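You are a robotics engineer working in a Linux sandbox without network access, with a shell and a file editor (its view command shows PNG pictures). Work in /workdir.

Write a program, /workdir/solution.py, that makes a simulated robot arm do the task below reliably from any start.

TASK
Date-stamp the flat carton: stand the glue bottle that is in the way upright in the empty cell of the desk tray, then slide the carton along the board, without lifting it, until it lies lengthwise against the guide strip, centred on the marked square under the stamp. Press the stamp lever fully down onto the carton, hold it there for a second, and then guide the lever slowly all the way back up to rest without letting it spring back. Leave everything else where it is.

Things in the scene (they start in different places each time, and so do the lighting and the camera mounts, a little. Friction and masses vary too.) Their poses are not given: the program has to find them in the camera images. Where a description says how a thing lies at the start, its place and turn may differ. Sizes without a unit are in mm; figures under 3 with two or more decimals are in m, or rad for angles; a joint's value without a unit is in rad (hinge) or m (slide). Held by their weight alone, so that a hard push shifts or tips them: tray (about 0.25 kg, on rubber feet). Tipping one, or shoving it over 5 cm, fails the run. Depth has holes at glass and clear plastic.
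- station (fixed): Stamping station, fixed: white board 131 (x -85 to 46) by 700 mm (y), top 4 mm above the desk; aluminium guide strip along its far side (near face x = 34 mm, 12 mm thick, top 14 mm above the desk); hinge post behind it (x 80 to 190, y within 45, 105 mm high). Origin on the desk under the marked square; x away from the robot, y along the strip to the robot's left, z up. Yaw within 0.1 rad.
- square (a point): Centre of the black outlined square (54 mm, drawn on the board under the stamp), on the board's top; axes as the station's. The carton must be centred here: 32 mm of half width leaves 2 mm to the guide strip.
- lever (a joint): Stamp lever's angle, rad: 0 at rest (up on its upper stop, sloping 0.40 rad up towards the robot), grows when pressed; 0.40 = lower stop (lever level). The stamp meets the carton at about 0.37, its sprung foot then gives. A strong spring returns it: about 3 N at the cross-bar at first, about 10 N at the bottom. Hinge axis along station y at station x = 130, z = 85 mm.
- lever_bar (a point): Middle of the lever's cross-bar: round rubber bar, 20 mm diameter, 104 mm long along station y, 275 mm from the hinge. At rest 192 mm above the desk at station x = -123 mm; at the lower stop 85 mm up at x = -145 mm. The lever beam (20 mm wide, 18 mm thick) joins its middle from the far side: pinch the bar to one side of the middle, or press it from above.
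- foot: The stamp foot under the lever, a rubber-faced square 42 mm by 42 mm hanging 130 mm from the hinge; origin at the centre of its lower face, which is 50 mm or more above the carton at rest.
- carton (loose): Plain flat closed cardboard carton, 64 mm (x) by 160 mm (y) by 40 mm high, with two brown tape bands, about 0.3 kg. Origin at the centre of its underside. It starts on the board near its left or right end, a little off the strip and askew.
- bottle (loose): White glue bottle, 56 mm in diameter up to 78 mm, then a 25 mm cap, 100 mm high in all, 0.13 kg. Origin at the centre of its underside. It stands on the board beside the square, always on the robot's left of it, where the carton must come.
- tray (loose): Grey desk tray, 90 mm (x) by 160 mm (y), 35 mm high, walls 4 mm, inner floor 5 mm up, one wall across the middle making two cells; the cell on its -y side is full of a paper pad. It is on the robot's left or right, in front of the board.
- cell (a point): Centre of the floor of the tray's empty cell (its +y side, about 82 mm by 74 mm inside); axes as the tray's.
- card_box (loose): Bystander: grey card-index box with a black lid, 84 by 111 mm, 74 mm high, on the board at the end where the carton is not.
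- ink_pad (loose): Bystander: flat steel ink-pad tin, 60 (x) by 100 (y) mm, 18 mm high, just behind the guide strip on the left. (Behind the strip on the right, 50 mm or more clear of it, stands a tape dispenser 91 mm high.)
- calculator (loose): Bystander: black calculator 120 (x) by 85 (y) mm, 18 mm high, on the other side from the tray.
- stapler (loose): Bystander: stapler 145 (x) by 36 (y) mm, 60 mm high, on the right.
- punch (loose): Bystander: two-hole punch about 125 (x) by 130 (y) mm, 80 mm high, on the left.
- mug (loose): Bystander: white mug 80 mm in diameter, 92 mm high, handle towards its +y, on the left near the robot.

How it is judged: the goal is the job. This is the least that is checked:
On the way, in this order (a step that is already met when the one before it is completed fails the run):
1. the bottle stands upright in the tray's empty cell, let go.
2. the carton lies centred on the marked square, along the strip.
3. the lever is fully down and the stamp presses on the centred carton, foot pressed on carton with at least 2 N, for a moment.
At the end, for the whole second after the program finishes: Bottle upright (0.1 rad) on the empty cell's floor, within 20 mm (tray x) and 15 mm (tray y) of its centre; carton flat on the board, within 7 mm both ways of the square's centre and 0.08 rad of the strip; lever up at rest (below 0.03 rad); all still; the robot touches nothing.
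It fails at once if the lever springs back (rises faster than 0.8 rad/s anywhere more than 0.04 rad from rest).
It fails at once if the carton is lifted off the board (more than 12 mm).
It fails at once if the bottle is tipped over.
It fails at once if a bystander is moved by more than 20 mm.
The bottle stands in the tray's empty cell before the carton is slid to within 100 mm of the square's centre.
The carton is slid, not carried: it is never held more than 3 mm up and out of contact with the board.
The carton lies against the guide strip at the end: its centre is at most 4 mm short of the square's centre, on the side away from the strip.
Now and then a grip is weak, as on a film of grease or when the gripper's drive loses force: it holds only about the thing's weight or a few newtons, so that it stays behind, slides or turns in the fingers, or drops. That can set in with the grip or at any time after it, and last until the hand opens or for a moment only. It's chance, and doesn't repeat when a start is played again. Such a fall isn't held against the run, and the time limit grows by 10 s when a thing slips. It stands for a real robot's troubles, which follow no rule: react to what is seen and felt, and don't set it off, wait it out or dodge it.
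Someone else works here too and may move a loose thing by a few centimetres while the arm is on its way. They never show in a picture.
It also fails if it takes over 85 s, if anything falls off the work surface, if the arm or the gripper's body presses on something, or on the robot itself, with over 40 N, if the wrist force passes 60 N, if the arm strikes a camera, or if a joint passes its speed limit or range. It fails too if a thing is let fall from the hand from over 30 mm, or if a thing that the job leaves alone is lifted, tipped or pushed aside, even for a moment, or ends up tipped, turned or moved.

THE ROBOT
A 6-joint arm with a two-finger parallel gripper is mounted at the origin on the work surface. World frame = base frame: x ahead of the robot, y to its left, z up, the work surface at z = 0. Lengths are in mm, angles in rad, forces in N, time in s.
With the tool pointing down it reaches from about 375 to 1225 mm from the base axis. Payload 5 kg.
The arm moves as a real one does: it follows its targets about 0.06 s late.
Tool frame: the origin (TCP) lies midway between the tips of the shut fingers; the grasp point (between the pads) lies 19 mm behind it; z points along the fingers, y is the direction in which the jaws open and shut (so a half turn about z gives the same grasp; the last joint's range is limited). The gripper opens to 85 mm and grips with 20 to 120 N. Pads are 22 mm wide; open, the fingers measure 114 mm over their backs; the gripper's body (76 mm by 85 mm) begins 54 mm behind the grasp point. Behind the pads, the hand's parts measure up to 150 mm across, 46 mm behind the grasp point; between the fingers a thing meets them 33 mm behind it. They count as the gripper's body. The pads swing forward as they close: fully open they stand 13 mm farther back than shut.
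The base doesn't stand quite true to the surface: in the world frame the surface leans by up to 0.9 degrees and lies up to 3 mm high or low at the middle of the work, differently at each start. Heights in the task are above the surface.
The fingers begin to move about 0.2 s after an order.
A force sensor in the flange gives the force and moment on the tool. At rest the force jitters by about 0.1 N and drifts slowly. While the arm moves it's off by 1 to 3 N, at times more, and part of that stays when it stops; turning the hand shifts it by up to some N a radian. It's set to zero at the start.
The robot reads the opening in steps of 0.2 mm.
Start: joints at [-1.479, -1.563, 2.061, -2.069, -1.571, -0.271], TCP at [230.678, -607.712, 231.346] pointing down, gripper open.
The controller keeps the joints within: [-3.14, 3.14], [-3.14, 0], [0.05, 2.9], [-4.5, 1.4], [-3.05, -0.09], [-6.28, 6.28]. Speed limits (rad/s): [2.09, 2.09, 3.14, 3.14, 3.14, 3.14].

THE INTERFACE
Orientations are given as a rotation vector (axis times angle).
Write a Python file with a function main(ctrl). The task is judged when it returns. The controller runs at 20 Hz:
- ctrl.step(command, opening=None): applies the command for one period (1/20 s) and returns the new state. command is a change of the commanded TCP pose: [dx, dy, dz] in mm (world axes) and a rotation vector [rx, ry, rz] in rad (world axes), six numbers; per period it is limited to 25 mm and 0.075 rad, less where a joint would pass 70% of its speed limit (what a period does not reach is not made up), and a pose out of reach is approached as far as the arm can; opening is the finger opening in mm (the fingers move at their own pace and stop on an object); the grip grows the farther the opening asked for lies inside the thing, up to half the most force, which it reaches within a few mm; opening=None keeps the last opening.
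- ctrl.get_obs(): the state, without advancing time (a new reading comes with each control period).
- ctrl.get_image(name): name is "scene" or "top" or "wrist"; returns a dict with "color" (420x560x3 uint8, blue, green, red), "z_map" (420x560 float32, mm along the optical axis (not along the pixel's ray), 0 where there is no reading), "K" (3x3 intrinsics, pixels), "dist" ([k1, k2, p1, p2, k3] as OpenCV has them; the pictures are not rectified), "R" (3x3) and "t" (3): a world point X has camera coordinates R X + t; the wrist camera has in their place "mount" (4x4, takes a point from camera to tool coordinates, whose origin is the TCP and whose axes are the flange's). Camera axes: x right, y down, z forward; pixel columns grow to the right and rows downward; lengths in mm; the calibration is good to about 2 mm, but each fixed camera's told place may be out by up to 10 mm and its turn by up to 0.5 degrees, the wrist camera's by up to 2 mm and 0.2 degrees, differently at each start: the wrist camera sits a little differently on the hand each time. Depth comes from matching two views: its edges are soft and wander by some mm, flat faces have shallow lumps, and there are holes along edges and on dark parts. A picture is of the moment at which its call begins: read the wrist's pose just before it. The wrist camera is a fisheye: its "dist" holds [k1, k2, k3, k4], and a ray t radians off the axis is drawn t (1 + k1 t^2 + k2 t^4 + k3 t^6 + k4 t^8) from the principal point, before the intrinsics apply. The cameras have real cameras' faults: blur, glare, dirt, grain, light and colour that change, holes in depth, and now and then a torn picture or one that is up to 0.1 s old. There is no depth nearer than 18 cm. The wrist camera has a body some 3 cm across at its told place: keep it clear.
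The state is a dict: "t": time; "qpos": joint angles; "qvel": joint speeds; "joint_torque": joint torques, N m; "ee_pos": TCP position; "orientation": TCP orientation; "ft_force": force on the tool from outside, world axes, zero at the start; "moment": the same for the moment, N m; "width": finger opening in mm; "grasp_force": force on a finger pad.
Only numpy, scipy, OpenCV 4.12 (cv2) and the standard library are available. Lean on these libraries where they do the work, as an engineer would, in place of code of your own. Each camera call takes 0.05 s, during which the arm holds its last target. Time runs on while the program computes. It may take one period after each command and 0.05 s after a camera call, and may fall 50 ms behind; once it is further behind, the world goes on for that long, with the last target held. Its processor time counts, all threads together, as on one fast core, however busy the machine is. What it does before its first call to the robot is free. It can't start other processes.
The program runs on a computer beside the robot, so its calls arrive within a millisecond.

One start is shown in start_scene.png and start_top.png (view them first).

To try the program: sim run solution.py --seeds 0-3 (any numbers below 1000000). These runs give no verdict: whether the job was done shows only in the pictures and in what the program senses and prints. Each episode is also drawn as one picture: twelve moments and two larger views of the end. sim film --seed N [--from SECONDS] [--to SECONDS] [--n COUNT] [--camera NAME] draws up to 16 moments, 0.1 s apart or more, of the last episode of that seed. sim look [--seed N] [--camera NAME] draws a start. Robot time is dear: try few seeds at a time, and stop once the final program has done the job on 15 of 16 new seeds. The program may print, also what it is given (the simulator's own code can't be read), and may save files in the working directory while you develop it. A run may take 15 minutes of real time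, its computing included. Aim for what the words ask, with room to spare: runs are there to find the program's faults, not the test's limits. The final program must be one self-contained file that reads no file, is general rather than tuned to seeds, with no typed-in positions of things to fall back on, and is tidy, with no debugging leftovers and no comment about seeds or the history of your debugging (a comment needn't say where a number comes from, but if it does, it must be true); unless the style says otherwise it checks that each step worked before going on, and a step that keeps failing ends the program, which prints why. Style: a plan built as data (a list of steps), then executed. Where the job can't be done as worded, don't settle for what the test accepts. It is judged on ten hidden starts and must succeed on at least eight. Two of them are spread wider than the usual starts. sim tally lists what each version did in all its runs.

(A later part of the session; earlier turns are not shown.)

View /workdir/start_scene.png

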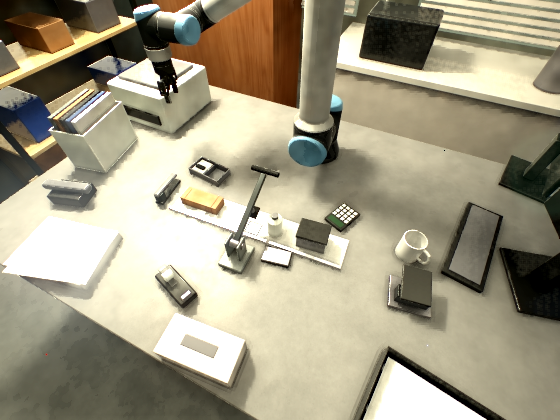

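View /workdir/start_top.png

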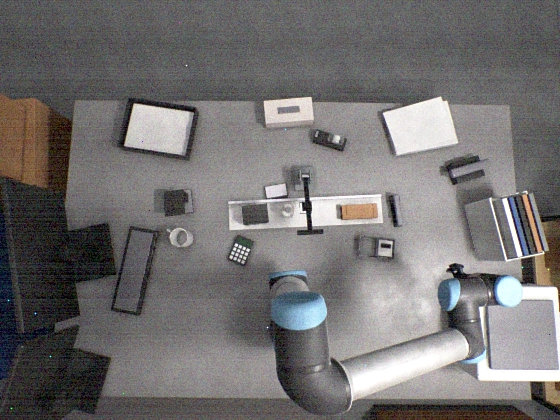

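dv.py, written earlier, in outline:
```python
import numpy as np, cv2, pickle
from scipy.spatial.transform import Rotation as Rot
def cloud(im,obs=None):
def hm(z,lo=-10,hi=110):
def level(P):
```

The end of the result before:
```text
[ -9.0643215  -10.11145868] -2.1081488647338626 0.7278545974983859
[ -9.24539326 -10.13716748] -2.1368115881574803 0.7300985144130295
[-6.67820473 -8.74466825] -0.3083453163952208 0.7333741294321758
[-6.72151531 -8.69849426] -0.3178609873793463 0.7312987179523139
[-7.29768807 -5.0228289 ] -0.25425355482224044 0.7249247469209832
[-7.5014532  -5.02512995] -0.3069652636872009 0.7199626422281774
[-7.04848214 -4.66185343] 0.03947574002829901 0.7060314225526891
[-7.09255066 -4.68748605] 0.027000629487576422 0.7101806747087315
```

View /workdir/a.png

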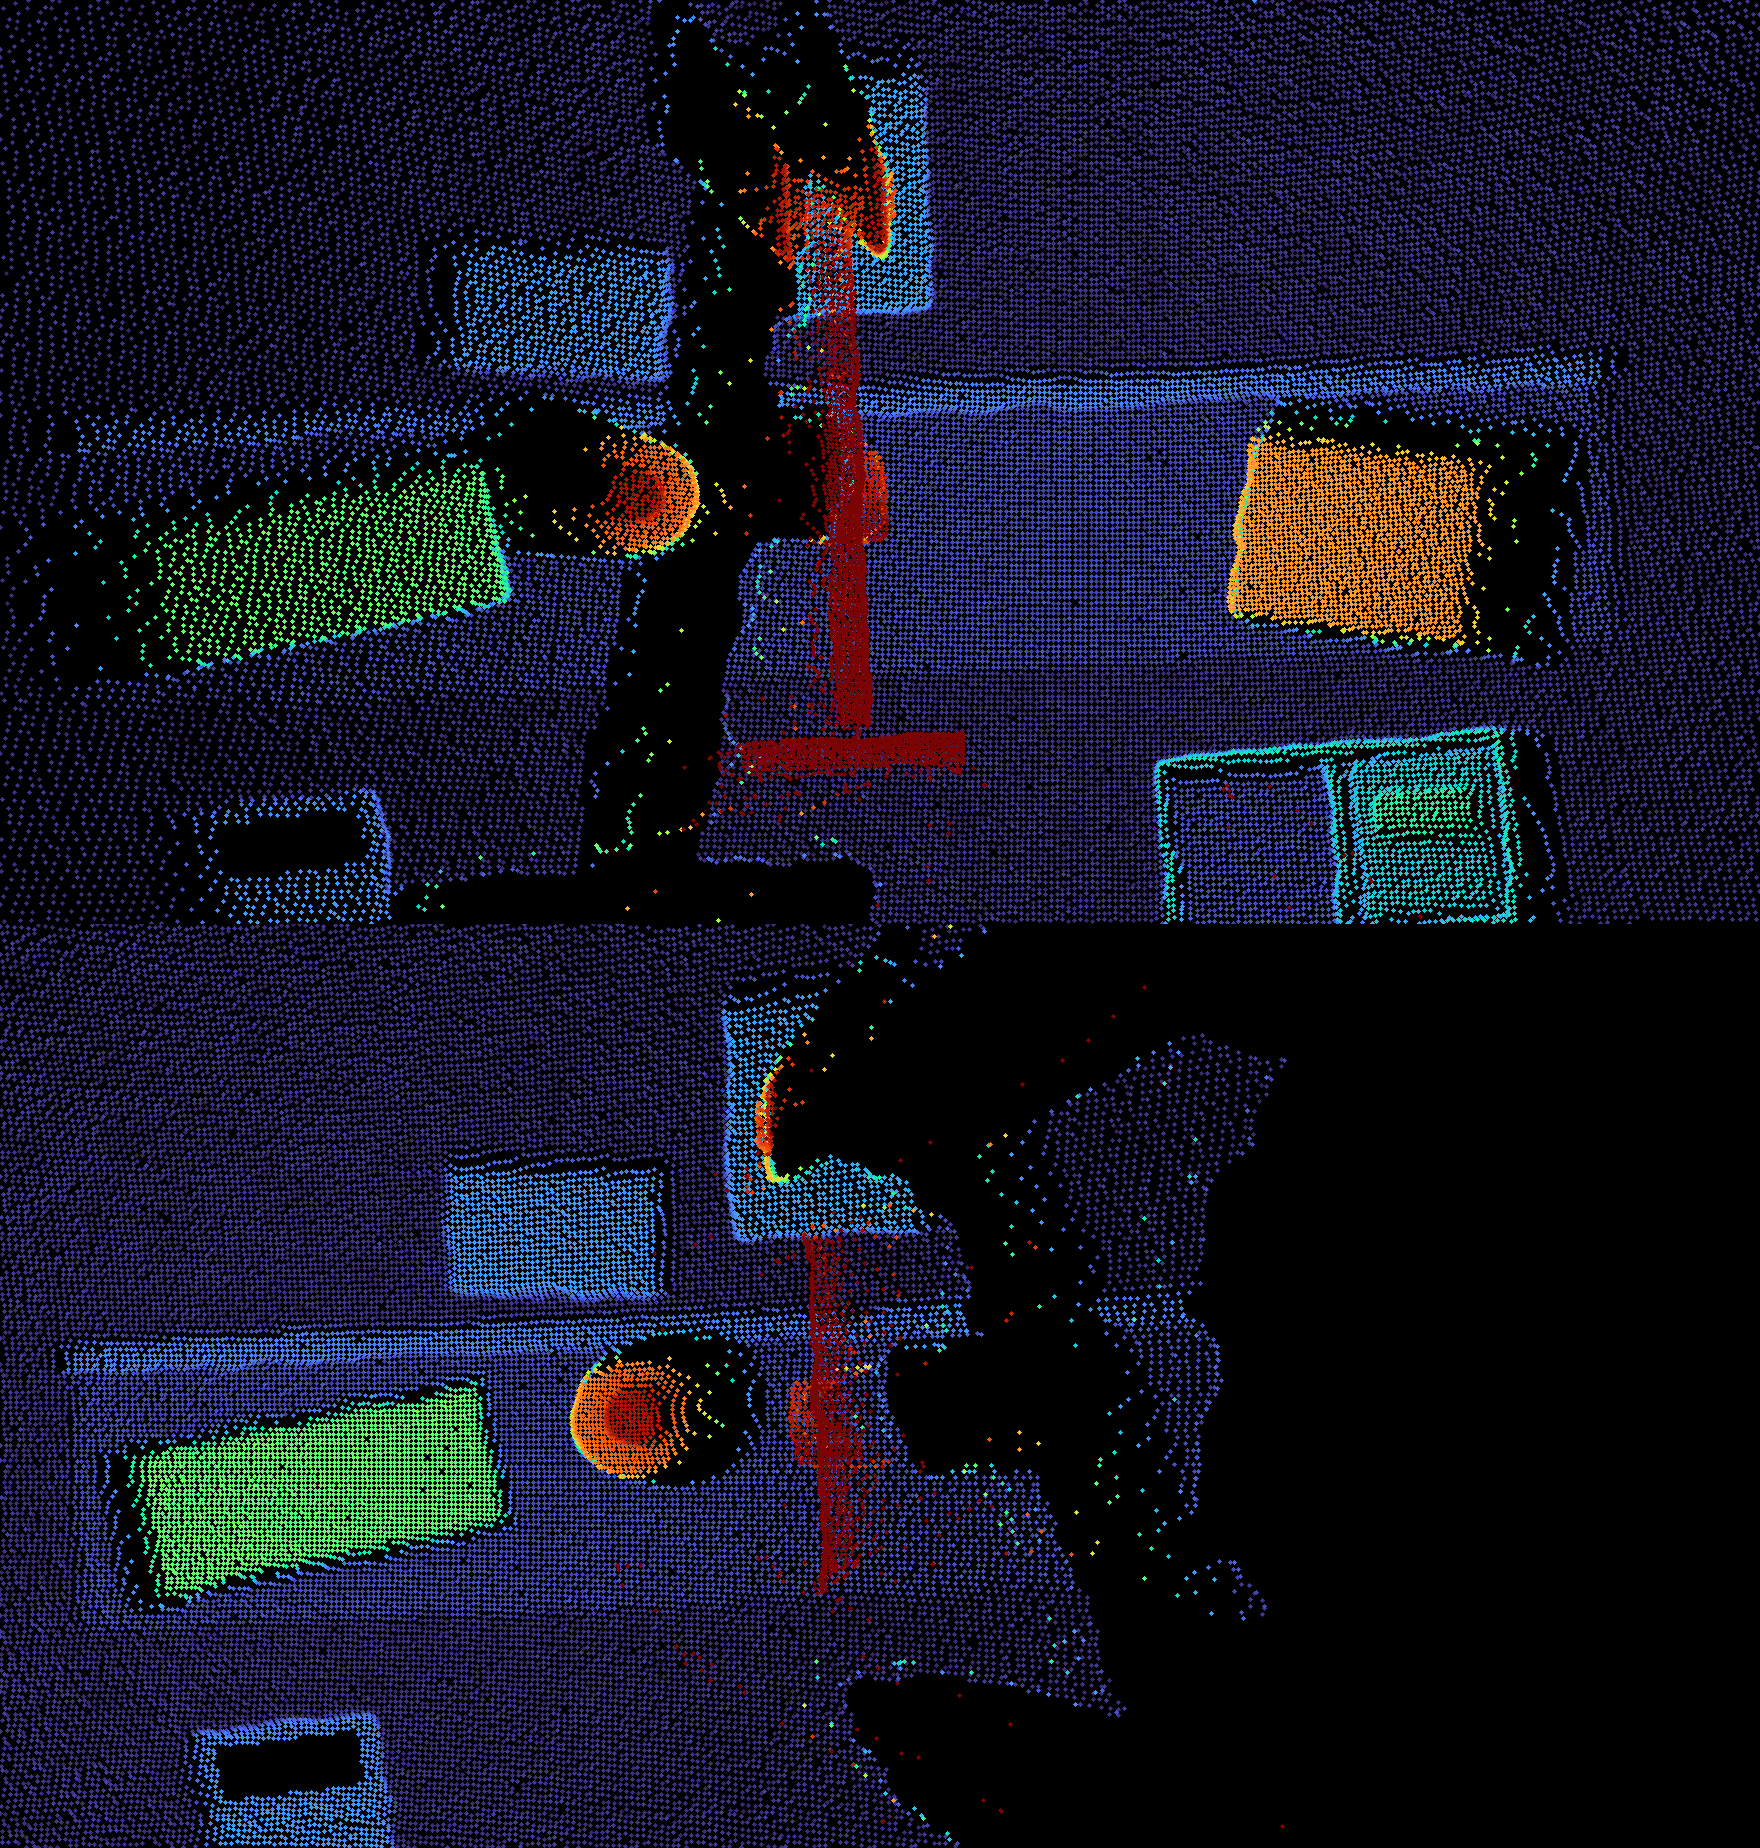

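```bash
cd /workdir; python3 -c "
from dv import *
shots,log=pickle.load(open('data/c1_5111.pkl','rb'))
_,o,im=shots[4];Q,c,sd=level(cloud(im,o))
S=Q[(abs(Q[:,0]-425)<25)]
r1=scat(-S[:,1],S[:,2],S[:,2],(100,340),(-5,60),6)
S=Q[(abs(Q[:,1]-20)<30)]
r2=scat(S[:,0],S[:,2],S[:,2],(420,780),(-5,215),4)
_,o,im=shots[6];Q,c,sd=level(cloud(im,o))
S=Q[(abs(Q[:,0]-577)<6)]
r3=scat(-S[:,1],S[:,2],S[:,2],(-200,40),(-5,110),6)
cv2.imwrite('a.png',np.vstack([r1,r2,r3]))
cv2.imwrite('b.png',cv2.resize(shots[1][2]['color'][160:310,170:400],None,fx=6,fy=6,interpolation=cv2.INTER_CUBIC))
"
```

View /workdir/a.png

View /workdir/pics/film_6_9.png

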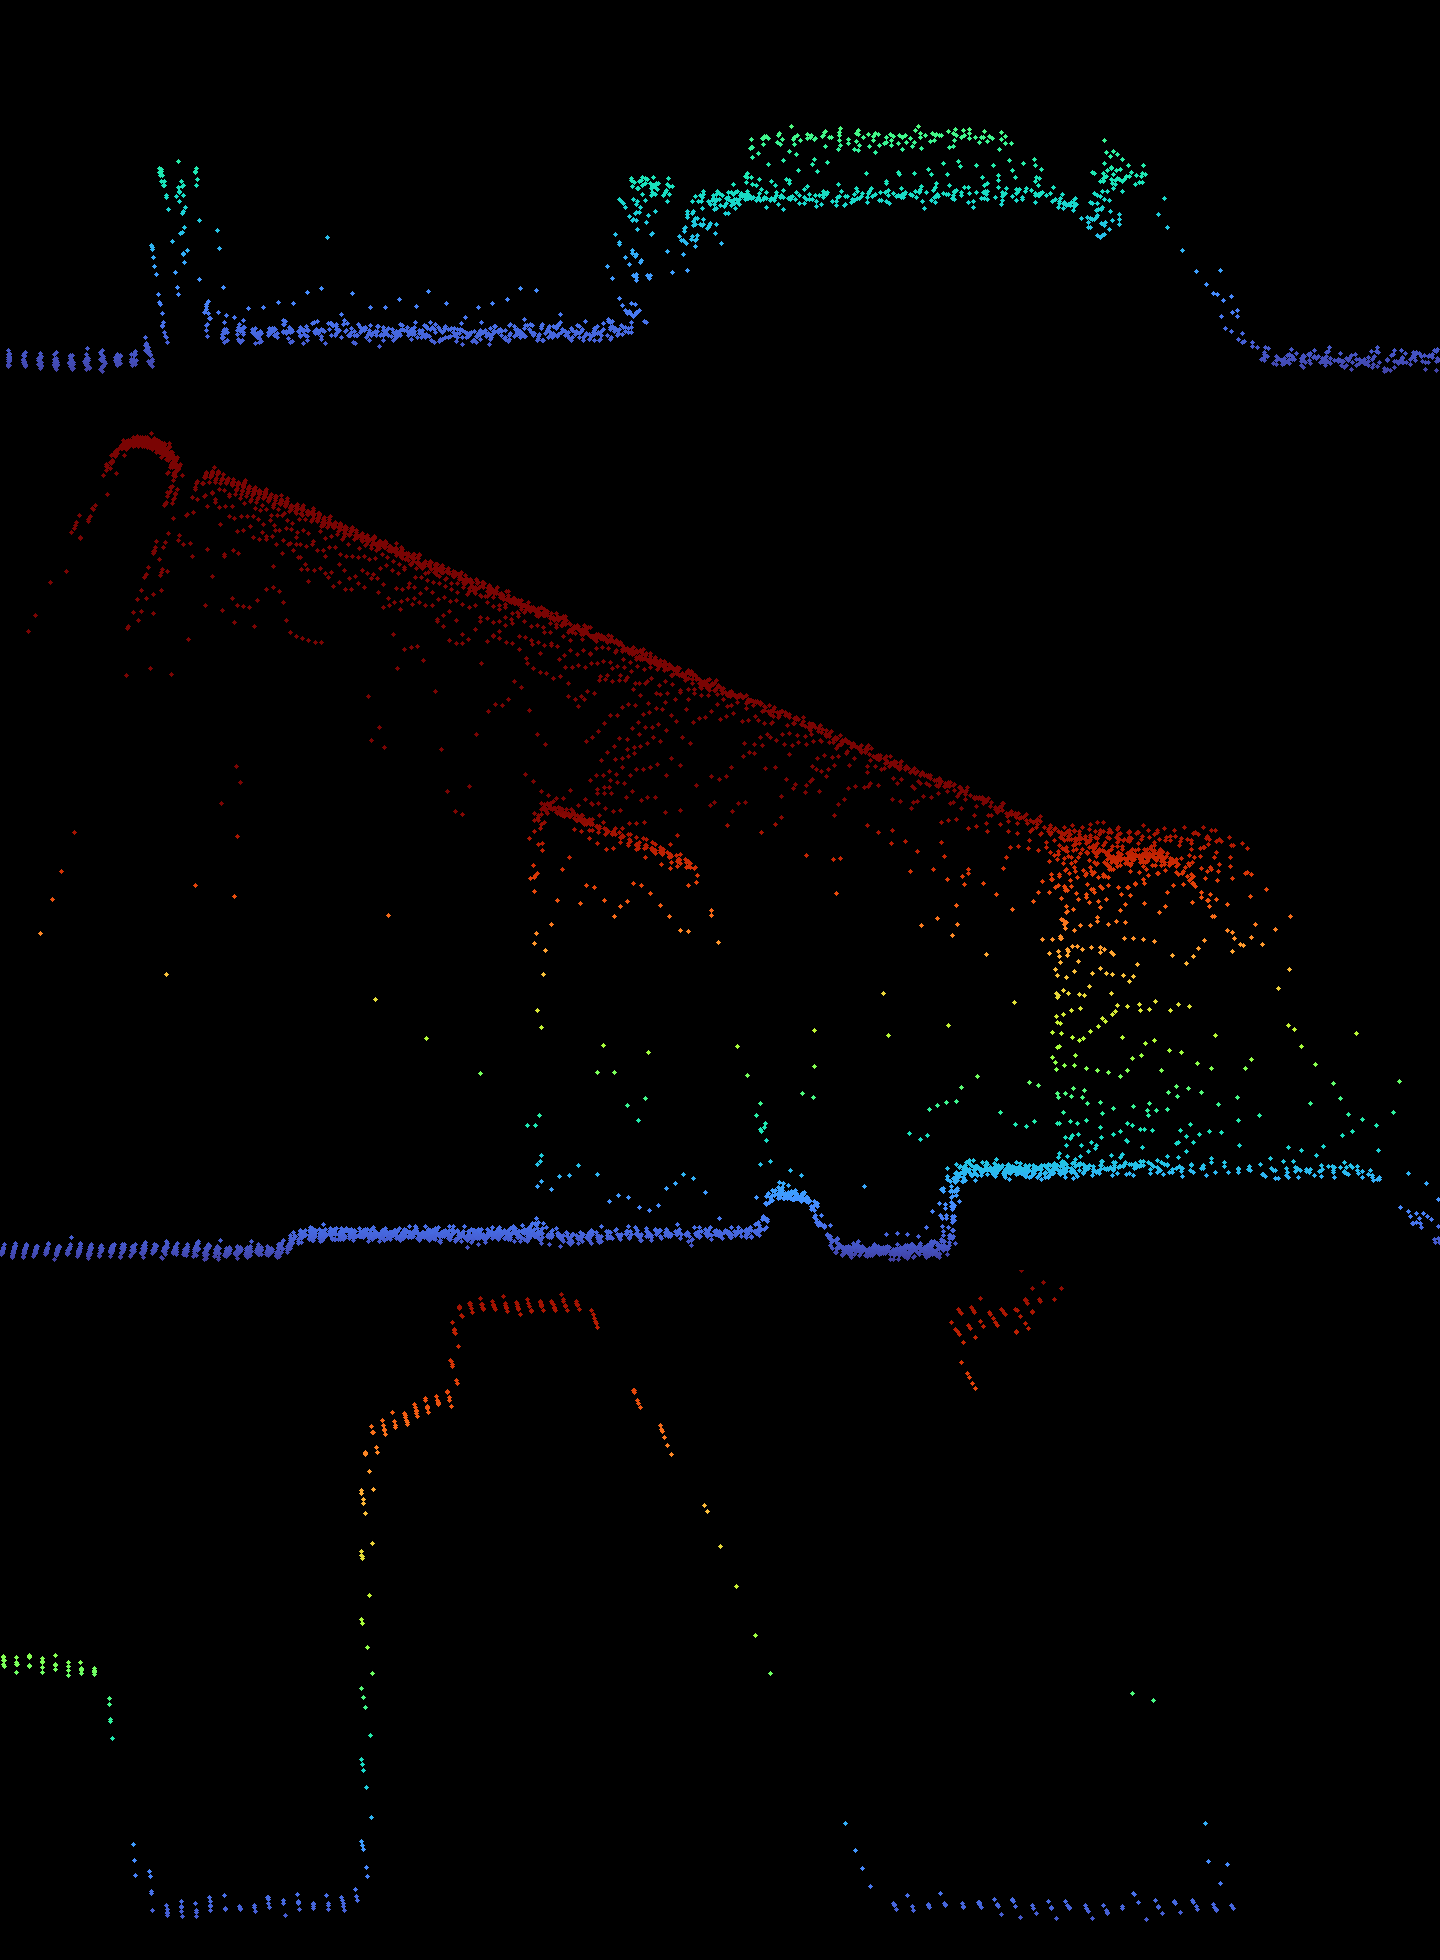

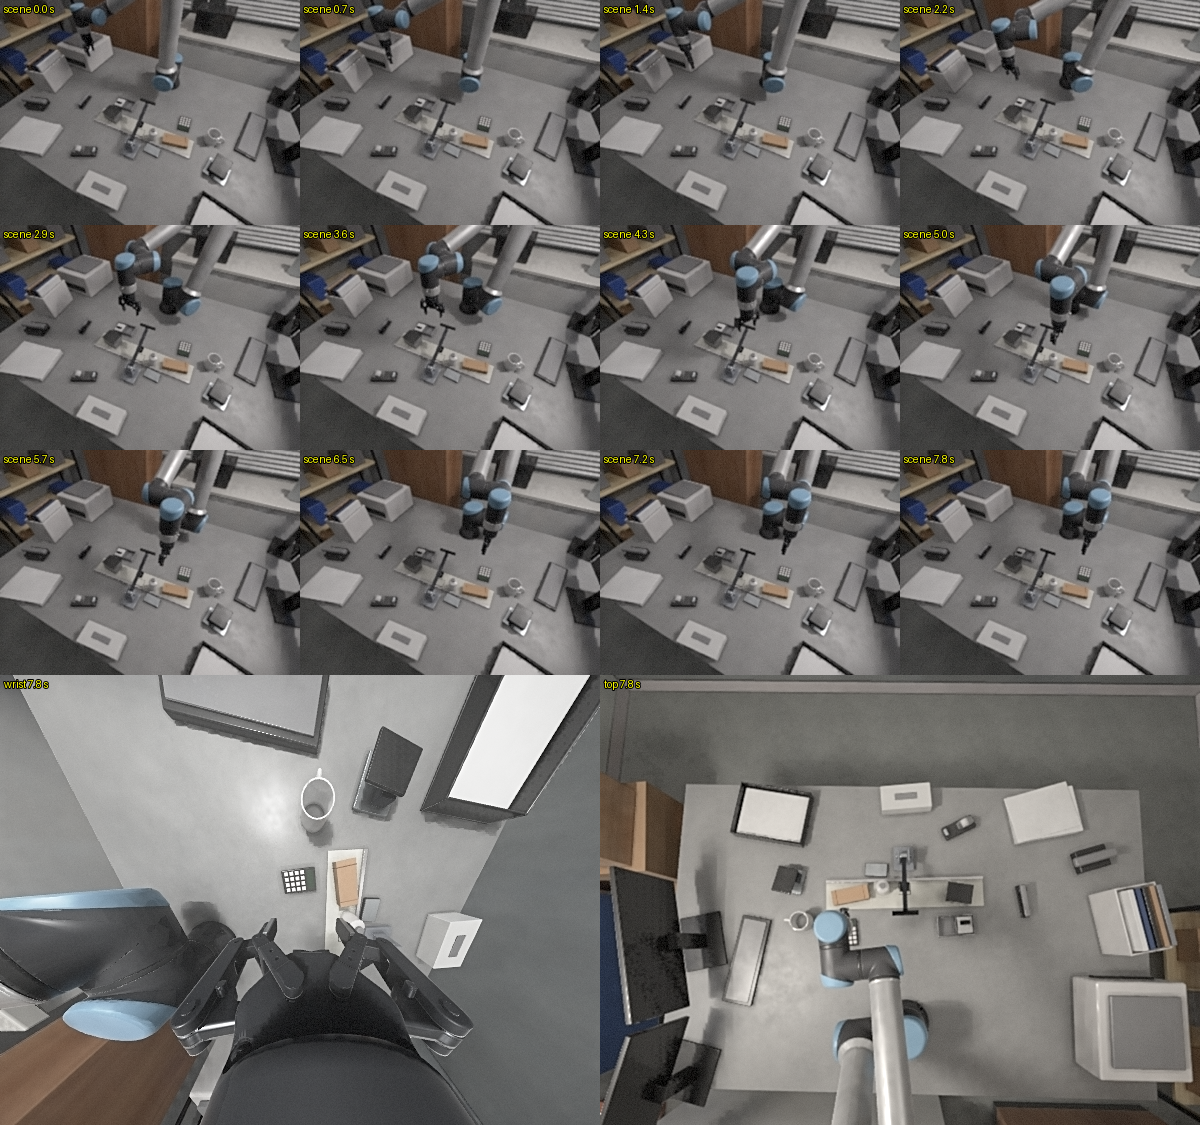

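```bash
cd /workdir; cat > part1.py <<'E'
"""Date-stamp a carton: clear the glue bottle, slide the carton under the stamp, work the lever.

Things are found by fitting solid models to the wrist camera's depth pictures, and contacts
by the force sensor. The job is the list of steps in PLAN, at the end of the file.

Lengths are in mm, angles in rad, forces in N. All poses are in the desk frame: the world
frame levelled to the measured work surface. A thing's pose is (x, y, z, yaw). The hand's is
(x, y, z, yaw, lean), where yaw points to the camera's side of the hand and lean tips the
wrist over to that side.
"""
from collections import namedtuple
from itertools import product

import cv2
import numpy as np
from scipy.ndimage import uniform_filter1d
from scipy.optimize import minimize
from scipy.spatial.transform import Rotation

QUARTER = np.pi / 2
PERIOD = 0.05

BOARD_TOP = 4.0
CARTON_WIDTH = 64.0
CARTON_AT_STRIP = 2.0           # station x of the carton's centre when it touches the strip
BOTTLE_WIDTH = 56.0
CELL = (0.0, 39.0, 5.0)         # in the tray's frame
HINGE = np.array([130.0, 0.0, 85.0])
LEVER_LENGTH = 275.0
LEVER_TRAVEL = 0.40
BAR_RADIUS = 10.0


class StepFailed(Exception):
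    """A step did not do what it should; the message says why."""


# ---------------------------------------------------------------- geometry and models

def turn(axis, angle):
    return Rotation.from_euler(axis, angle).as_matrix()


def to_desk(pose, points):
    """Points given in a thing's frame, in the desk frame."""
    return np.asarray(points, float) @ turn("z", pose[3]).T + pose[:3]


def to_local(pose, points):
    """Points given in the desk frame, in a thing's frame."""
    return (np.asarray(points, float) - pose[:3]) @ turn("z", pose[3])


def lever_point(angle, along, above=0.0):
    """Station coordinates of a point fixed to the lever."""
    return HINGE + turn("y", LEVER_TRAVEL - angle) @ (-along, 0.0, above)


# A box, or a cylinder about its own z axis if it is round.
Solid = namedtuple("Solid", "centre half axes round", defaults=(np.eye(3), False))


def box(*spans):
    spans = np.array(spans, float)
    return Solid(spans.mean(1), np.ptp(spans, axis=1) / 2)


def cylinder(radius, bottom, top):
    return box((-radius, radius), (-radius, radius), (bottom, top))._replace(round=True)


def placed(solids, pose, tilt=np.eye(3)):
    axes = turn("z", pose[3]) @ tilt
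    return [s._replace(centre=axes @ s.centre + pose[:3], axes=axes @ s.axes) for s in solids]


def lattice(solids, count):
    """A lattice of points through each solid's bounding box, corners included."""
    unit = np.array(list(product(np.linspace(-1, 1, count), repeat=3)))
    return np.vstack([(unit * s.half) @ s.axes.T + s.centre for s in solids])


def cast(solids, origin, rays, reach):
    """Shorten reach to the first hit of each ray. origin is 3 x 1 or 3 x N, rays 3 x N."""
    for solid in solids:
        start = (solid.axes.T @ (origin - solid.centre[:, None])).astype(np.float32)
        step = solid.axes.T.astype(np.float32) @ rays + np.float32(1e-9)
        middle, extent = -start / step, np.float32(solid.half)[:, None] / np.abs(step)
        if solid.round:
            pace = step[0] ** 2 + step[1] ** 2
            middle[:2] = -(start[0] * step[0] + start[1] * step[1]) / pace
            miss = (start[0] * step[1] - start[1] * step[0]) ** 2 / pace
            chord = (np.float32(solid.half[0]) ** 2 - miss) / pace
            extent[:2] = np.sign(chord) * np.sqrt(np.abs(chord))
        enter, leave = (middle - extent).max(0), (middle + extent).min(0)
        reach = np.where((enter < leave) & (enter > 0), np.minimum(enter, reach), reach)
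    return reach


def distance(solids, points):
    """Distance from each point to the nearest solid, negative inside one."""
    nearest = np.full(points.shape[:-1], np.inf)
    for solid in solids:
        local = (points - solid.centre) @ solid.axes
        if solid.round:
            local[..., 0], local[..., 1] = np.hypot(local[..., 0], local[..., 1]), 0.0
        beyond = np.abs(local) - solid.half
        gap = np.linalg.norm(np.maximum(beyond, 0), axis=-1) + np.minimum(beyond.max(-1), 0)
        nearest = np.minimum(nearest, gap)
    return nearest


GRID = 4.0                      # cell size of the coarse search


class Shape:
    """A thing's solids, with templates of its level faces for the coarse search.

    levels holds (height, tolerance) pairs, yaws the turns to try, and free the
    indices of the pose that the fine fit may change.
    """

    def __init__(self, name, solids, levels, yaws, base=0.0, free=(0, 1, 3)):
        self.name, self.solids, self.levels = name, solids, levels
        self.base, self.free = base, list(free)
        self.templates = {yaw: self._templates(yaw) for yaw in yaws}

    def _templates(self, yaw):
        """For each level: positive where the thing has a face there, negative around it."""
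        solids = placed(self.solids, np.array([0, 0, 0, yaw]))
        half = np.ceil(np.abs(lattice(solids, 2)).max(0) / GRID).astype(int) + 4
        y, x = np.mgrid[-half[1]:half[1] + 1, -half[0]:half[0] + 1] * GRID
        above = 300.0
        origin = np.stack([x.ravel(), y.ravel(), np.full(x.size, above)])
        down = np.tile(np.float32([[0], [0], [-1]]), x.size)
        top = above - cast(solids, origin, down, above).reshape(x.shape)
        templates = []
        for height, tolerance in self.levels:
            face = np.abs(top - height) < tolerance
            around = cv2.dilate(np.uint8(face), np.ones((9, 9))) & (top < height - tolerance)
            weights = face / face.sum() - around / around.sum()
            templates.append(np.float32(weights / (2 * len(self.levels))))
        return templates


LEVER_AXES = turn("y", LEVER_TRAVEL)
LEVER = [
    Solid(lever_point(0, 130), np.array([130.0, 10, 9]), LEVER_AXES),
    Solid(lever_point(0, LEVER_LENGTH), np.array([BAR_RADIUS, BAR_RADIUS, 52]),
          turn("x", QUARTER), True),
    Solid(lever_point(0, 130, -36), np.array([21.0, 21, 6]), LEVER_AXES),       # foot
    box((108, 152), (-26, 26), (0, 101)),                                       # post
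]
BENCH = [
    box((-85, 46), (-350, 350), (0, BOARD_TOP)),
    box((34, 46), (-350, 350), (0, 14)),                                        # guide strip
    box((80, 190), (-45, 45), (0, 20)),                                         # post's base
]
STATION = Shape("station", LEVER + BENCH, [(14, 5), (130, 15), (160, 15), (190, 15)],
                np.linspace(-0.2, 0.2, 15))
CARTON = Shape("carton", [box((-32, 32), (-80, 80), (0, 40))], [(40, 6)],
               np.linspace(-0.7, 0.7, 15), base=BOARD_TOP)
TRAY = Shape("tray", [
    box((-45, 45), (-80, 80), (0, 5)),
    box((-45, -41), (-80, 80), (0, 35)), box((41, 45), (-80, 80), (0, 35)),
    box((-45, 45), (-80, -76), (0, 35)), box((-45, 45), (76, 80), (0, 35)),
    box((-45, 45), (-2, 2), (0, 35)),
    box((-37, 37), (-72, -6), (0, 27)),                                         # paper pad
], [(30, 11)], np.linspace(-0.7, 0.7, 15))
BOTTLE = Shape("bottle", [cylinder(28, 0, 78), cylinder(20, 78, 82), cylinder(12.5, 82, 100)],
               [(100, 8), (80, 8)], [0.0], base=BOARD_TOP, free=(0, 1, 2))


# ---------------------------------------------------------------- seeing

def pixel_rays(image):
    """Each pixel's ray in camera coordinates, scaled to z = 1; zero near the lens's rim."""
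    rows, columns = image["z_map"].shape
    pixels = np.mgrid[:columns, :rows].T.reshape(-1, 1, 2).astype(np.float32)
    flat = cv2.fisheye.undistortPoints(pixels, image["K"], image["dist"])
    rays = cv2.convertPointsToHomogeneous(flat).reshape(rows, columns, 3)
    rays[np.linalg.norm(rays, axis=2) > 4] = 0
    return rays


def fit_surface(points):
    """The work surface among the points: a turn taking z to its normal, and its height at 0."""
    terms = np.c_[points[:, :2], np.ones(len(points))]
    plane = np.zeros(3)
    for band in (20, 10, 5, 3, 2, 1.5, 1.5):
        near = np.abs(points[:, 2] - terms @ plane) < band
        if near.sum() < 200:
            raise StepFailed("the work surface is not in the picture")
        plane = np.linalg.lstsq(terms[near], points[near, 2], rcond=None)[0]
    return Rotation.from_rotvec([plane[1], -plane[0], 0]).as_matrix(), plane[2]


class View:
    """One wrist picture, levelled so that the surface it shows lies at z = 0.

    axes and origin are the camera's pose; slope and offset keep the correction applied.
    """

    def __init__(self, image, rays, axes, origin):
        self.image = image
        self.depth = np.where(rays[..., 2] > 0, image["z_map"], 0)
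        sample = (rays * self.depth[..., None])[::4, ::4][self.depth[::4, ::4] > 0] @ axes.T
        sample = sample[np.hypot(sample[:, 0], sample[:, 1]) < 500]
        self.slope, level = fit_surface(sample + (0, 0, origin[2]))
        self.offset = origin * (1, 1, 0) + (0, 0, level)
        self.axes = self.slope.T @ axes
        self.origin = origin - (0, 0, level)
        self.rays = cv2.transform(rays, self.axes)
        self.points = self.rays * self.depth[..., None] + np.float32(self.origin)
        self.points[self.depth <= 0] = np.nan
        self.heights = np.ascontiguousarray(self.points[..., 2])

    def from_above(self, layer, pose, half, cell, interpolation):
        """A layer of the picture, redrawn on a level grid about pose (columns along its x)."""
        corner = to_desk(pose, (-half[0] * cell, -half[1] * cell, 0))
        grid = np.c_[turn("z", pose[3])[:, :2] * cell, corner - self.origin]
        maps = cv2.fisheye.initUndistortRectifyMap(
            self.image["K"], self.image["dist"], np.linalg.inv(self.axes.T @ grid), np.eye(3),
            (2 * half[0] + 1, 2 * half[1] + 1), cv2.CV_32FC1)
        return cv2.remap(layer, *maps, interpolation, borderValue=np.nan)

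    def search(self, shape, centre, reach):
        """The pose within reach of centre at which the shape's level faces match best."""
        cells = int(reach / GRID)
        pad = np.max([t[0].shape[::-1] for t in shape.templates.values()], axis=0) // 2
        evidence = []
        for height, tolerance in shape.levels:
            level = np.array([centre[0], centre[1], shape.base + height, 0])
            seen = self.from_above(self.heights, level, pad + cells, GRID, cv2.INTER_NEAREST)
            seen -= level[2]
            evidence.append(np.float32(np.abs(seen) < tolerance) - (seen < -tolerance))
        best = []
        for yaw, templates in shape.templates.items():
            left, top = pad - np.array(templates[0].shape[::-1]) // 2
            score = sum(cv2.matchTemplate(layer, template, cv2.TM_CCORR)
                        for layer, template in zip(evidence, templates))
            _, peak, _, at = cv2.minMaxLoc(score[top:, left:][:2 * cells + 1, :2 * cells + 1])
            best.append((peak, *(centre[:2] + (np.array(at) - cells) * GRID), shape.base, yaw))
        return np.array(max(best)[1:])

    def fit(self, shape, pose, scenery):
        """Refine a pose until the shape's drawn depth matches the picture.

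        Returns the pose and the share of the shape's pixels that agree with it.
        """
        corners = (lattice(placed(shape.solids, pose), 3) - self.origin) @ self.axes
        pixels = cv2.fisheye.distortPoints(
            (corners[:, :2] / np.maximum(corners[:, 2:], 1))[None],
            self.image["K"], self.image["dist"])[0]
        low, high = np.maximum(pixels.min(0) - 8, 0).astype(int), (pixels.max(0) + 8).astype(int)
        stride = int(np.ceil(np.sqrt(np.prod(high - low) / 15000)))
        window = np.s_[low[1]:high[1]:stride, low[0]:high[0]:stride]
        seen = self.heights[window]
        valid = np.isfinite(seen)
        if valid.sum() < 100:
            return pose, 0.0
        rays = np.ascontiguousarray(self.rays[window].reshape(-1, 3).T)
        origin, height = self.origin[:, None], np.float32(self.origin[2])
        behind = cast(scenery, origin, rays, height / np.maximum(-rays[2], 1e-3))
        unit = np.array([1, 1, 1, 2 / np.ptp(lattice(shape.solids, 2), axis=0).max()])

        def shifted(change):
            moved = pose.copy()
            moved[shape.free] += change * unit[shape.free]
            return moved

        def compare(change):
            reach = cast(placed(shape.solids, shifted(change)), origin, rays, behind)
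            drawn = (height + reach * rays[2]).reshape(seen.shape)
            error = cv2.GaussianBlur(drawn, (0, 0), 0.9 / stride) - seen
            return error[valid], (reach < behind)[valid.ravel()]

        change = minimize(
            lambda change: np.log1p((compare(change)[0] / 5) ** 2).sum(), np.zeros(3),
            method="Nelder-Mead", options=dict(
                initial_simplex=np.vstack([np.zeros(3), 4 * np.eye(3)]) - 1,
                xatol=0.15, fatol=np.inf, maxfev=120)).x
        error, own = compare(change)
        return shifted(change), np.sum(np.abs(error[own]) < 6) / max(own.sum(), 150)

    def marked_square(self, station):
        """Station (x, y) at which the square's black outline shows, or None if it does not."""
        grey = np.float32(cv2.cvtColor(self.image["color"], cv2.COLOR_BGR2GRAY))
        lines = cv2.morphologyEx(grey, cv2.MORPH_BLACKHAT, np.ones((5, 5)))
        cell, half, slack = 0.5, 62, 20
        patch = self.from_above(lines, station + (0, 0, BOARD_TOP, 0), [half + slack] * 2, cell,
                                cv2.INTER_LINEAR)
        ring = np.abs(np.mgrid[-half:half + 1, -half:half + 1]).max(0) * cell
        outline = np.float32(np.exp(-0.5 * ((ring - 26.5) / 2) ** 2))
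        _, peak, _, at = cv2.minMaxLoc(cv2.matchTemplate(patch, outline, cv2.TM_CCOEFF_NORMED))
        self.dbg = patch, peak
        return (np.array(at) - slack) * cell if peak > 0.45 else None
E
cat > t1.py <<'E'
from part1 import *
import pickle,glob,time
np.set_printoptions(precision=3,suppress=True)
cv2.setNumThreads(1)
pat=[]
for f in sorted(glob.glob('data/c1_*')):
    shots,log=pickle.load(open(f,'rb')); print(f)
    t=time.process_time(); rays=pixel_rays(shots[2][2]); print('rays',time.process_time()-t)
    for i in (4,5,6,8):
        _,o,im=shots[i]; R=Rotation.from_rotvec(o['orientation']).as_matrix()
        t=time.process_time()
        v=View(im,rays,R@im['mount'][:3,:3],R@im['mount'][:3,3]+o['ee_pos'])
        print(' view',i,round(time.process_time()-t,3))
        sc=[]
        for sh,c,r in ((STATION,(600,0),250),(CARTON,None,340),(BOTTLE,None,200),(TRAY,(450,0),500)):
            t=time.process_time()
            p0=v.search(sh,np.array(c) if c else st,r); t1=time.process_time()
            p,q=v.fit(sh,p0,sc); t2=time.process_time()
            if sh is STATION:
                st=p; sc=placed(sh.solids,p); m=v.marked_square(p); pat.append(cv2.normalize(v.dbg[0],None,0,255,cv2.NORM_MINMAX).astype(np.uint8))
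            print('   %-8s'%sh.name,p,'d',(p-p0).round(2),'q %.2f  t %.2f %.2f'%(q,t1-t,t2-t1),(m,round(v.dbg[1],2)) if sh is STATION else to_local(st,p[:3]).round(1))
cv2.imwrite('a.png',np.vstack([np.hstack(pat[i:i+4]) for i in range(0,16,4)]))
E
OPENBLAS_NUM_THREADS=1 python3 t1.py
```

View /workdir/a.png

```text
data/c1_3776.pkl
rays 0.02304589800000001
 view 4 0.007
   station  [537.241 -96.343   0.     -0.078] d [ 1.24 -0.34  0.    0.01] q 0.64  t 0.12 0.03 (None, 0.33)
   carton   [522.358 142.863   4.     -0.22 ] d [ 1.12  3.21  0.   -0.02] q 0.96  t 0.01 0.00 [-33.5 237.3   4. ]
   bottle   [514.425 -10.119   4.23    0.   ] d [1.18 2.22 0.23 0.  ] q 0.93  t 0.00 0.01 [-29.5  84.2   4.2]
   tray     [ 350.057 -357.895    0.      -0.038] d [0.06 2.1  0.   0.06] q 0.93  t 0.02 0.02 [-166.2 -275.4    0. ]
 view 5 0.008
   station  [537.429 -96.137   0.     -0.077] d [ 1.43 -0.14  0.    0.01] q 0.64  t 0.12 0.03 (None, 0.33)
   carton   [522.659 143.651   4.     -0.216] d [ 1.23  3.79  0.   -0.02] q 0.95  t 0.01 0.01 [-33.2 237.9   4. ]
   bottle   [514.399 -10.129   3.878   0.   ] d [ 0.97  2.01 -0.12  0.  ] q 0.89  t 0.00 0.01 [-29.6  84.    3.9]
   tray     [ 350.127 -357.868    0.      -0.038] d [ 0.13 -1.87  0.    0.06] q 0.92  t 0.02 0.02 [-166.6 -275.4    0. ]
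 view 6 0.007
   station  [539.126 -97.612   0.     -0.075] d [ -4.87 -53.61   0.    -0.02] q 0.63  t 0.11 0.05 (array([-0.5, -0.5]), 0.61)
   carton   [525.024 141.172   4.     -0.23 ] d [ 1.9   2.78  0.   -0.03] q 0.96  t 0.01 0.00 [-31.9 237.1   4. ]
   bottle   [517.387 -11.749   3.274   0.   ] d [-1.74 -6.14 -0.73  0.  ] q 0.93  t 0.00 0.01 [-28.1  84.    3.3]
   tray     [36.062  4.825  0.     0.062] d [-49.94 -67.18   0.     0.46] q 0.22  t 0.02 0.03 [-509.3   64.5    0. ]
 view 8 0.006
   station  [579.526 -92.216   0.      0.098] d [  27.53 -192.22    0.      0.16] q 0.44  t 0.11 0.04 (None, 0.03)
   carton   [524.355 141.405   4.     -0.215] d [ 0.83 -2.38  0.   -0.01] q 0.96  t 0.01 0.00 [-32.  237.9   4. ]
   bottle   [ 667.91  -108.35    15.396    0.   ] d [ 12.38 -20.13  11.4    0.  ] q 0.61  t 0.00 0.01 [ 86.4 -24.7  15.4]
   tray     [964.215  50.648   0.      0.103] d [ 46.21 -89.35   0.    -0.2 ] q 0.44  t 0.02 0.03 [396.8 104.5   0. ]
data/c1_5086.pkl
rays 0.021348607999999825
 view 4 0.007
   station  [582.108 -25.575   0.     -0.055] d [2.11 2.43 0.   0.  ] q 0.64  t 0.12 0.03 (array([1. , 1.5]), 0.65)
   carton   [ 541.507 -243.255    4.       0.086] d [-0.6  -1.68  0.   -0.01] q 0.97  t 0.01 0.00 [ -28.6 -219.6    4. ]
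   bottle   [586.904  63.946   3.324   0.   ] d [ 0.8   1.52 -0.68  0.  ] q 0.93  t 0.00 0.01 [-0.1 89.6  3.3]
   tray     [ 327.574 -315.092    0.       0.007] d [-2.43 -3.09  0.    0.01] q 0.88  t 0.02 0.02 [-238.3 -303.1    0. ]
 view 5 0.006
   station  [582.488 -25.573   0.     -0.056] d [2.49 2.43 0.   0.  ] q 0.64  t 0.11 0.03 (array([0.5, 1.5]), 0.65)
   carton   [ 541.462 -244.045    4.       0.079] d [-1.03 -2.47  0.   -0.02] q 0.98  t 0.01 0.01 [ -28.7 -220.4    4. ]
   bottle   [586.775  63.999   3.362   0.   ] d [ 0.29  1.57 -0.64  0.  ] q 0.92  t 0.00 0.01 [-0.8 89.7  3.4]
   tray     [ 327.54  -315.462    0.       0.007] d [-2.46 -3.46  0.    0.01] q 0.88  t 0.02 0.02 [-238.2 -303.8    0. ]
 view 6 0.006
   station  [581.64  -27.059   0.     -0.053] d [  1.64 -11.06   0.     0.  ] q 0.62  t 0.11 0.03 (array([1.5, 0.5]), 0.68)
   carton   [559.995 180.206   4.     -0.332] d [ 6.35 -8.74  0.   -0.23] q 0.00  t 0.01 0.01 [-32.6 205.8   4. ]
   bottle   [587.907  61.404   4.477   0.   ] d [ 2.27 -3.54  0.48  0.  ] q 0.94  t 0.00 0.01 [ 1.6 88.7  4.5]
   tray     [30.456 -1.584  0.    -0.212] d [-71.54 -53.58   0.     0.39] q 0.16  t 0.02 0.03 [-551.8   -3.7    0. ]
 view 8 0.006
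   station  [580.624 -26.007   0.     -0.058] d [ 16.62 -14.01   0.     0.06] q 0.59  t 0.11 0.03 (None, 0.41)
   carton   [955.653  32.562   4.      0.127] d [ 35.03 -17.43   0.     0.23] q 0.52  t 0.01 0.01 [371.   80.3   4. ]
   bottle   [551.639 176.804   0.266   0.   ] d [-20.99   6.81  -3.73   0.  ] q 0.51  t 0.00 0.01 [-40.8 200.8   0.3]
   tray     [970.083  46.159   0.      0.139] d [ 40.08 -85.84   0.    -0.16] q 0.44  t 0.02 0.03 [384.6  94.7   0. ]
data/c1_5111.pkl
rays 0.019066898000000165
 view 4 0.006
   station  [579.834  20.87    0.      0.044] d [-0.17  4.87  0.    0.02] q 0.67  t 0.11 0.04 (array([0.5, 1. ]), 0.69)
   carton   [544.36  255.887   4.      0.211] d [0.53 3.02 0.   0.01] q 0.93  t 0.01 0.00 [-25.  236.4   4. ]
   bottle   [576.849 114.712   4.447   0.   ] d [1.01 1.84 0.45 0.  ] q 0.90  t 0.00 0.01 [ 1.2 93.9  4.4]
   tray     [ 419.574 -205.261    0.       0.09 ] d [ 1.57 -1.26  0.   -0.01] q 0.89  t 0.02 0.01 [-170.1 -218.8    0. ]
 view 5 0.007
   station  [579.757  21.175   0.      0.046] d [-0.24  5.18  0.   -0.01] q 0.66  t 0.11 0.03 (array([0.5, 0.5]), 0.7)
   carton   [544.17  256.605   4.      0.213] d [0.41 3.43 0.   0.01] q 0.92  t 0.01 0.01 [-24.7 236.8   4. ]
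   bottle   [576.866 114.417   4.723   0.   ] d [1.11 1.24 0.72 0.  ] q 0.87  t 0.00 0.01 [ 1.4 93.3  4.7]
   tray     [ 419.525 -205.071    0.       0.093] d [ 1.53 -1.07  0.   -0.01] q 0.90  t 0.02 0.02 [-170.4 -218.7    0. ]
 view 6 0.006
   station  [581.958  20.75    0.      0.052] d [ 1.96 -7.25  0.   -0.  ] q 0.67  t 0.11 0.03 (array([ 0., -1.]), 0.81)
   carton   [545.192 256.566   4.      0.212] d [-0.77 -0.18  0.    0.01] q 0.97  t 0.01 0.00 [-24.4 237.4   4. ]
   bottle   [578.003 113.659   4.304   0.   ] d [0.05 0.91 0.3  0.  ] q 0.91  t 0.00 0.01 [ 0.9 93.   4.3]
   tray     [682.986  41.427   0.      0.761] d [-27.01 -38.57   0.     0.76] q 0.46  t 0.02 0.02 [102.   15.4   0. ]
 view 8 0.007
   station  [580.449  20.052   0.      0.055] d [  8.45 -79.95   0.     0.03] q 0.60  t 0.11 0.04 (None, 0.31)
   carton   [544.662 256.721   4.      0.216] d [0.21 0.67 0.   0.02] q 0.99  t 0.01 0.00 [-22.7 238.3   4. ]
   bottle   [576.895 113.534   5.801   0.   ] d [ 0.45 -6.52  1.8   0.  ] q 0.89  t 0.00 0.01 [ 1.6 93.5  5.8]
   tray     [972.921  50.152   0.      0.071] d [ 34.92 -81.85   0.    -0.13] q 0.44  t 0.02 0.03 [393.5   8.4   0. ]
data/c1_6393.pkl
rays 0.018473066999999954
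 view 4 0.006
   station  [519.727 154.621   0.     -0.052] d [-0.27 10.62  0.    0.01] q 0.71  t 0.11 0.04 (array([0.5, 0. ]), 0.84)
   carton   [484.976 -67.858   4.     -0.205] d [ 1.25  1.52  0.   -0.  ] q 0.97  t 0.01 0.01 [ -23.1 -224.     4. ]
   bottle   [514.095 261.38    5.408   0.   ] d [-1.63 10.76  1.41  0.  ] q 0.74  t 0.00 0.01 [-11.2 106.3   5.4]
   tray     [ 503.001 -322.847    0.      -0.107] d [ 1.    1.15  0.   -0.01] q 0.89  t 0.02 0.02 [   8.2 -477.7    0. ]
 view 5 0.006
   station  [519.855 154.483   0.     -0.053] d [-0.14 10.48  0.    0.  ] q 0.71  t 0.11 0.03 (array([0.5, 0. ]), 0.84)
   carton   [485.18  -67.338   4.     -0.207] d [ 1.32  2.18  0.   -0.01] q 0.96  t 0.01 0.00 [ -23.  -223.3    4. ]
   bottle   [513.62  262.781   6.435   0.   ] d [-2.24  8.3   2.44  0.  ] q 0.69  t 0.00 0.01 [-11.9 107.8   6.4]
   tray     [ 503.031 -322.66     0.      -0.107] d [ 1.03  1.34  0.   -0.01] q 0.88  t 0.02 0.02 [   8.3 -477.4    0. ]
 view 6 0.007
   station  [519.519 155.013   0.     -0.05 ] d [-0.48 -0.99  0.    0.01] q 0.65  t 0.11 0.04 (array([-0.5, -1.5]), 0.51)
   carton   [484.808 -66.532   4.     -0.201] d [-2.71 -5.54  0.   -0.  ] q 0.97  t 0.01 0.01 [ -23.6 -223.     4. ]
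   bottle   [515.068 258.28    3.88    0.   ] d [-0.45 -0.73 -0.12  0.  ] q 0.91  t 0.00 0.01 [ -9.6 102.9   3.9]
   tray     [28.222 19.979  0.     0.126] d [-61.78 -48.02   0.     0.63] q 0.18  t 0.02 0.03 [-483.9 -159.5    0. ]
 view 8 0.006
   station  [519.324 154.931   0.     -0.053] d [ 3.32 -5.07  0.    0.  ] q 0.62  t 0.12 0.03 (array([ 0. , -0.5]), 0.82)
   carton   [524.818 390.93    4.      0.003] d [-6.51  4.    0.    0.  ] q 0.01  t 0.01 0.00 [ -6.9 236.    4. ]
   bottle   [513.13  258.547   4.641   0.   ] d [ 1.81 -0.38  0.64  0.  ] q 0.95  t 0.00 0.01 [-11.6 103.1   4.6]
   tray     [753.291 -12.133   0.      1.376] d [ 107.29 -208.13    0.      1.58] q 0.00  t 0.02 0.03 [ 242.4 -154.5    0. ]
```

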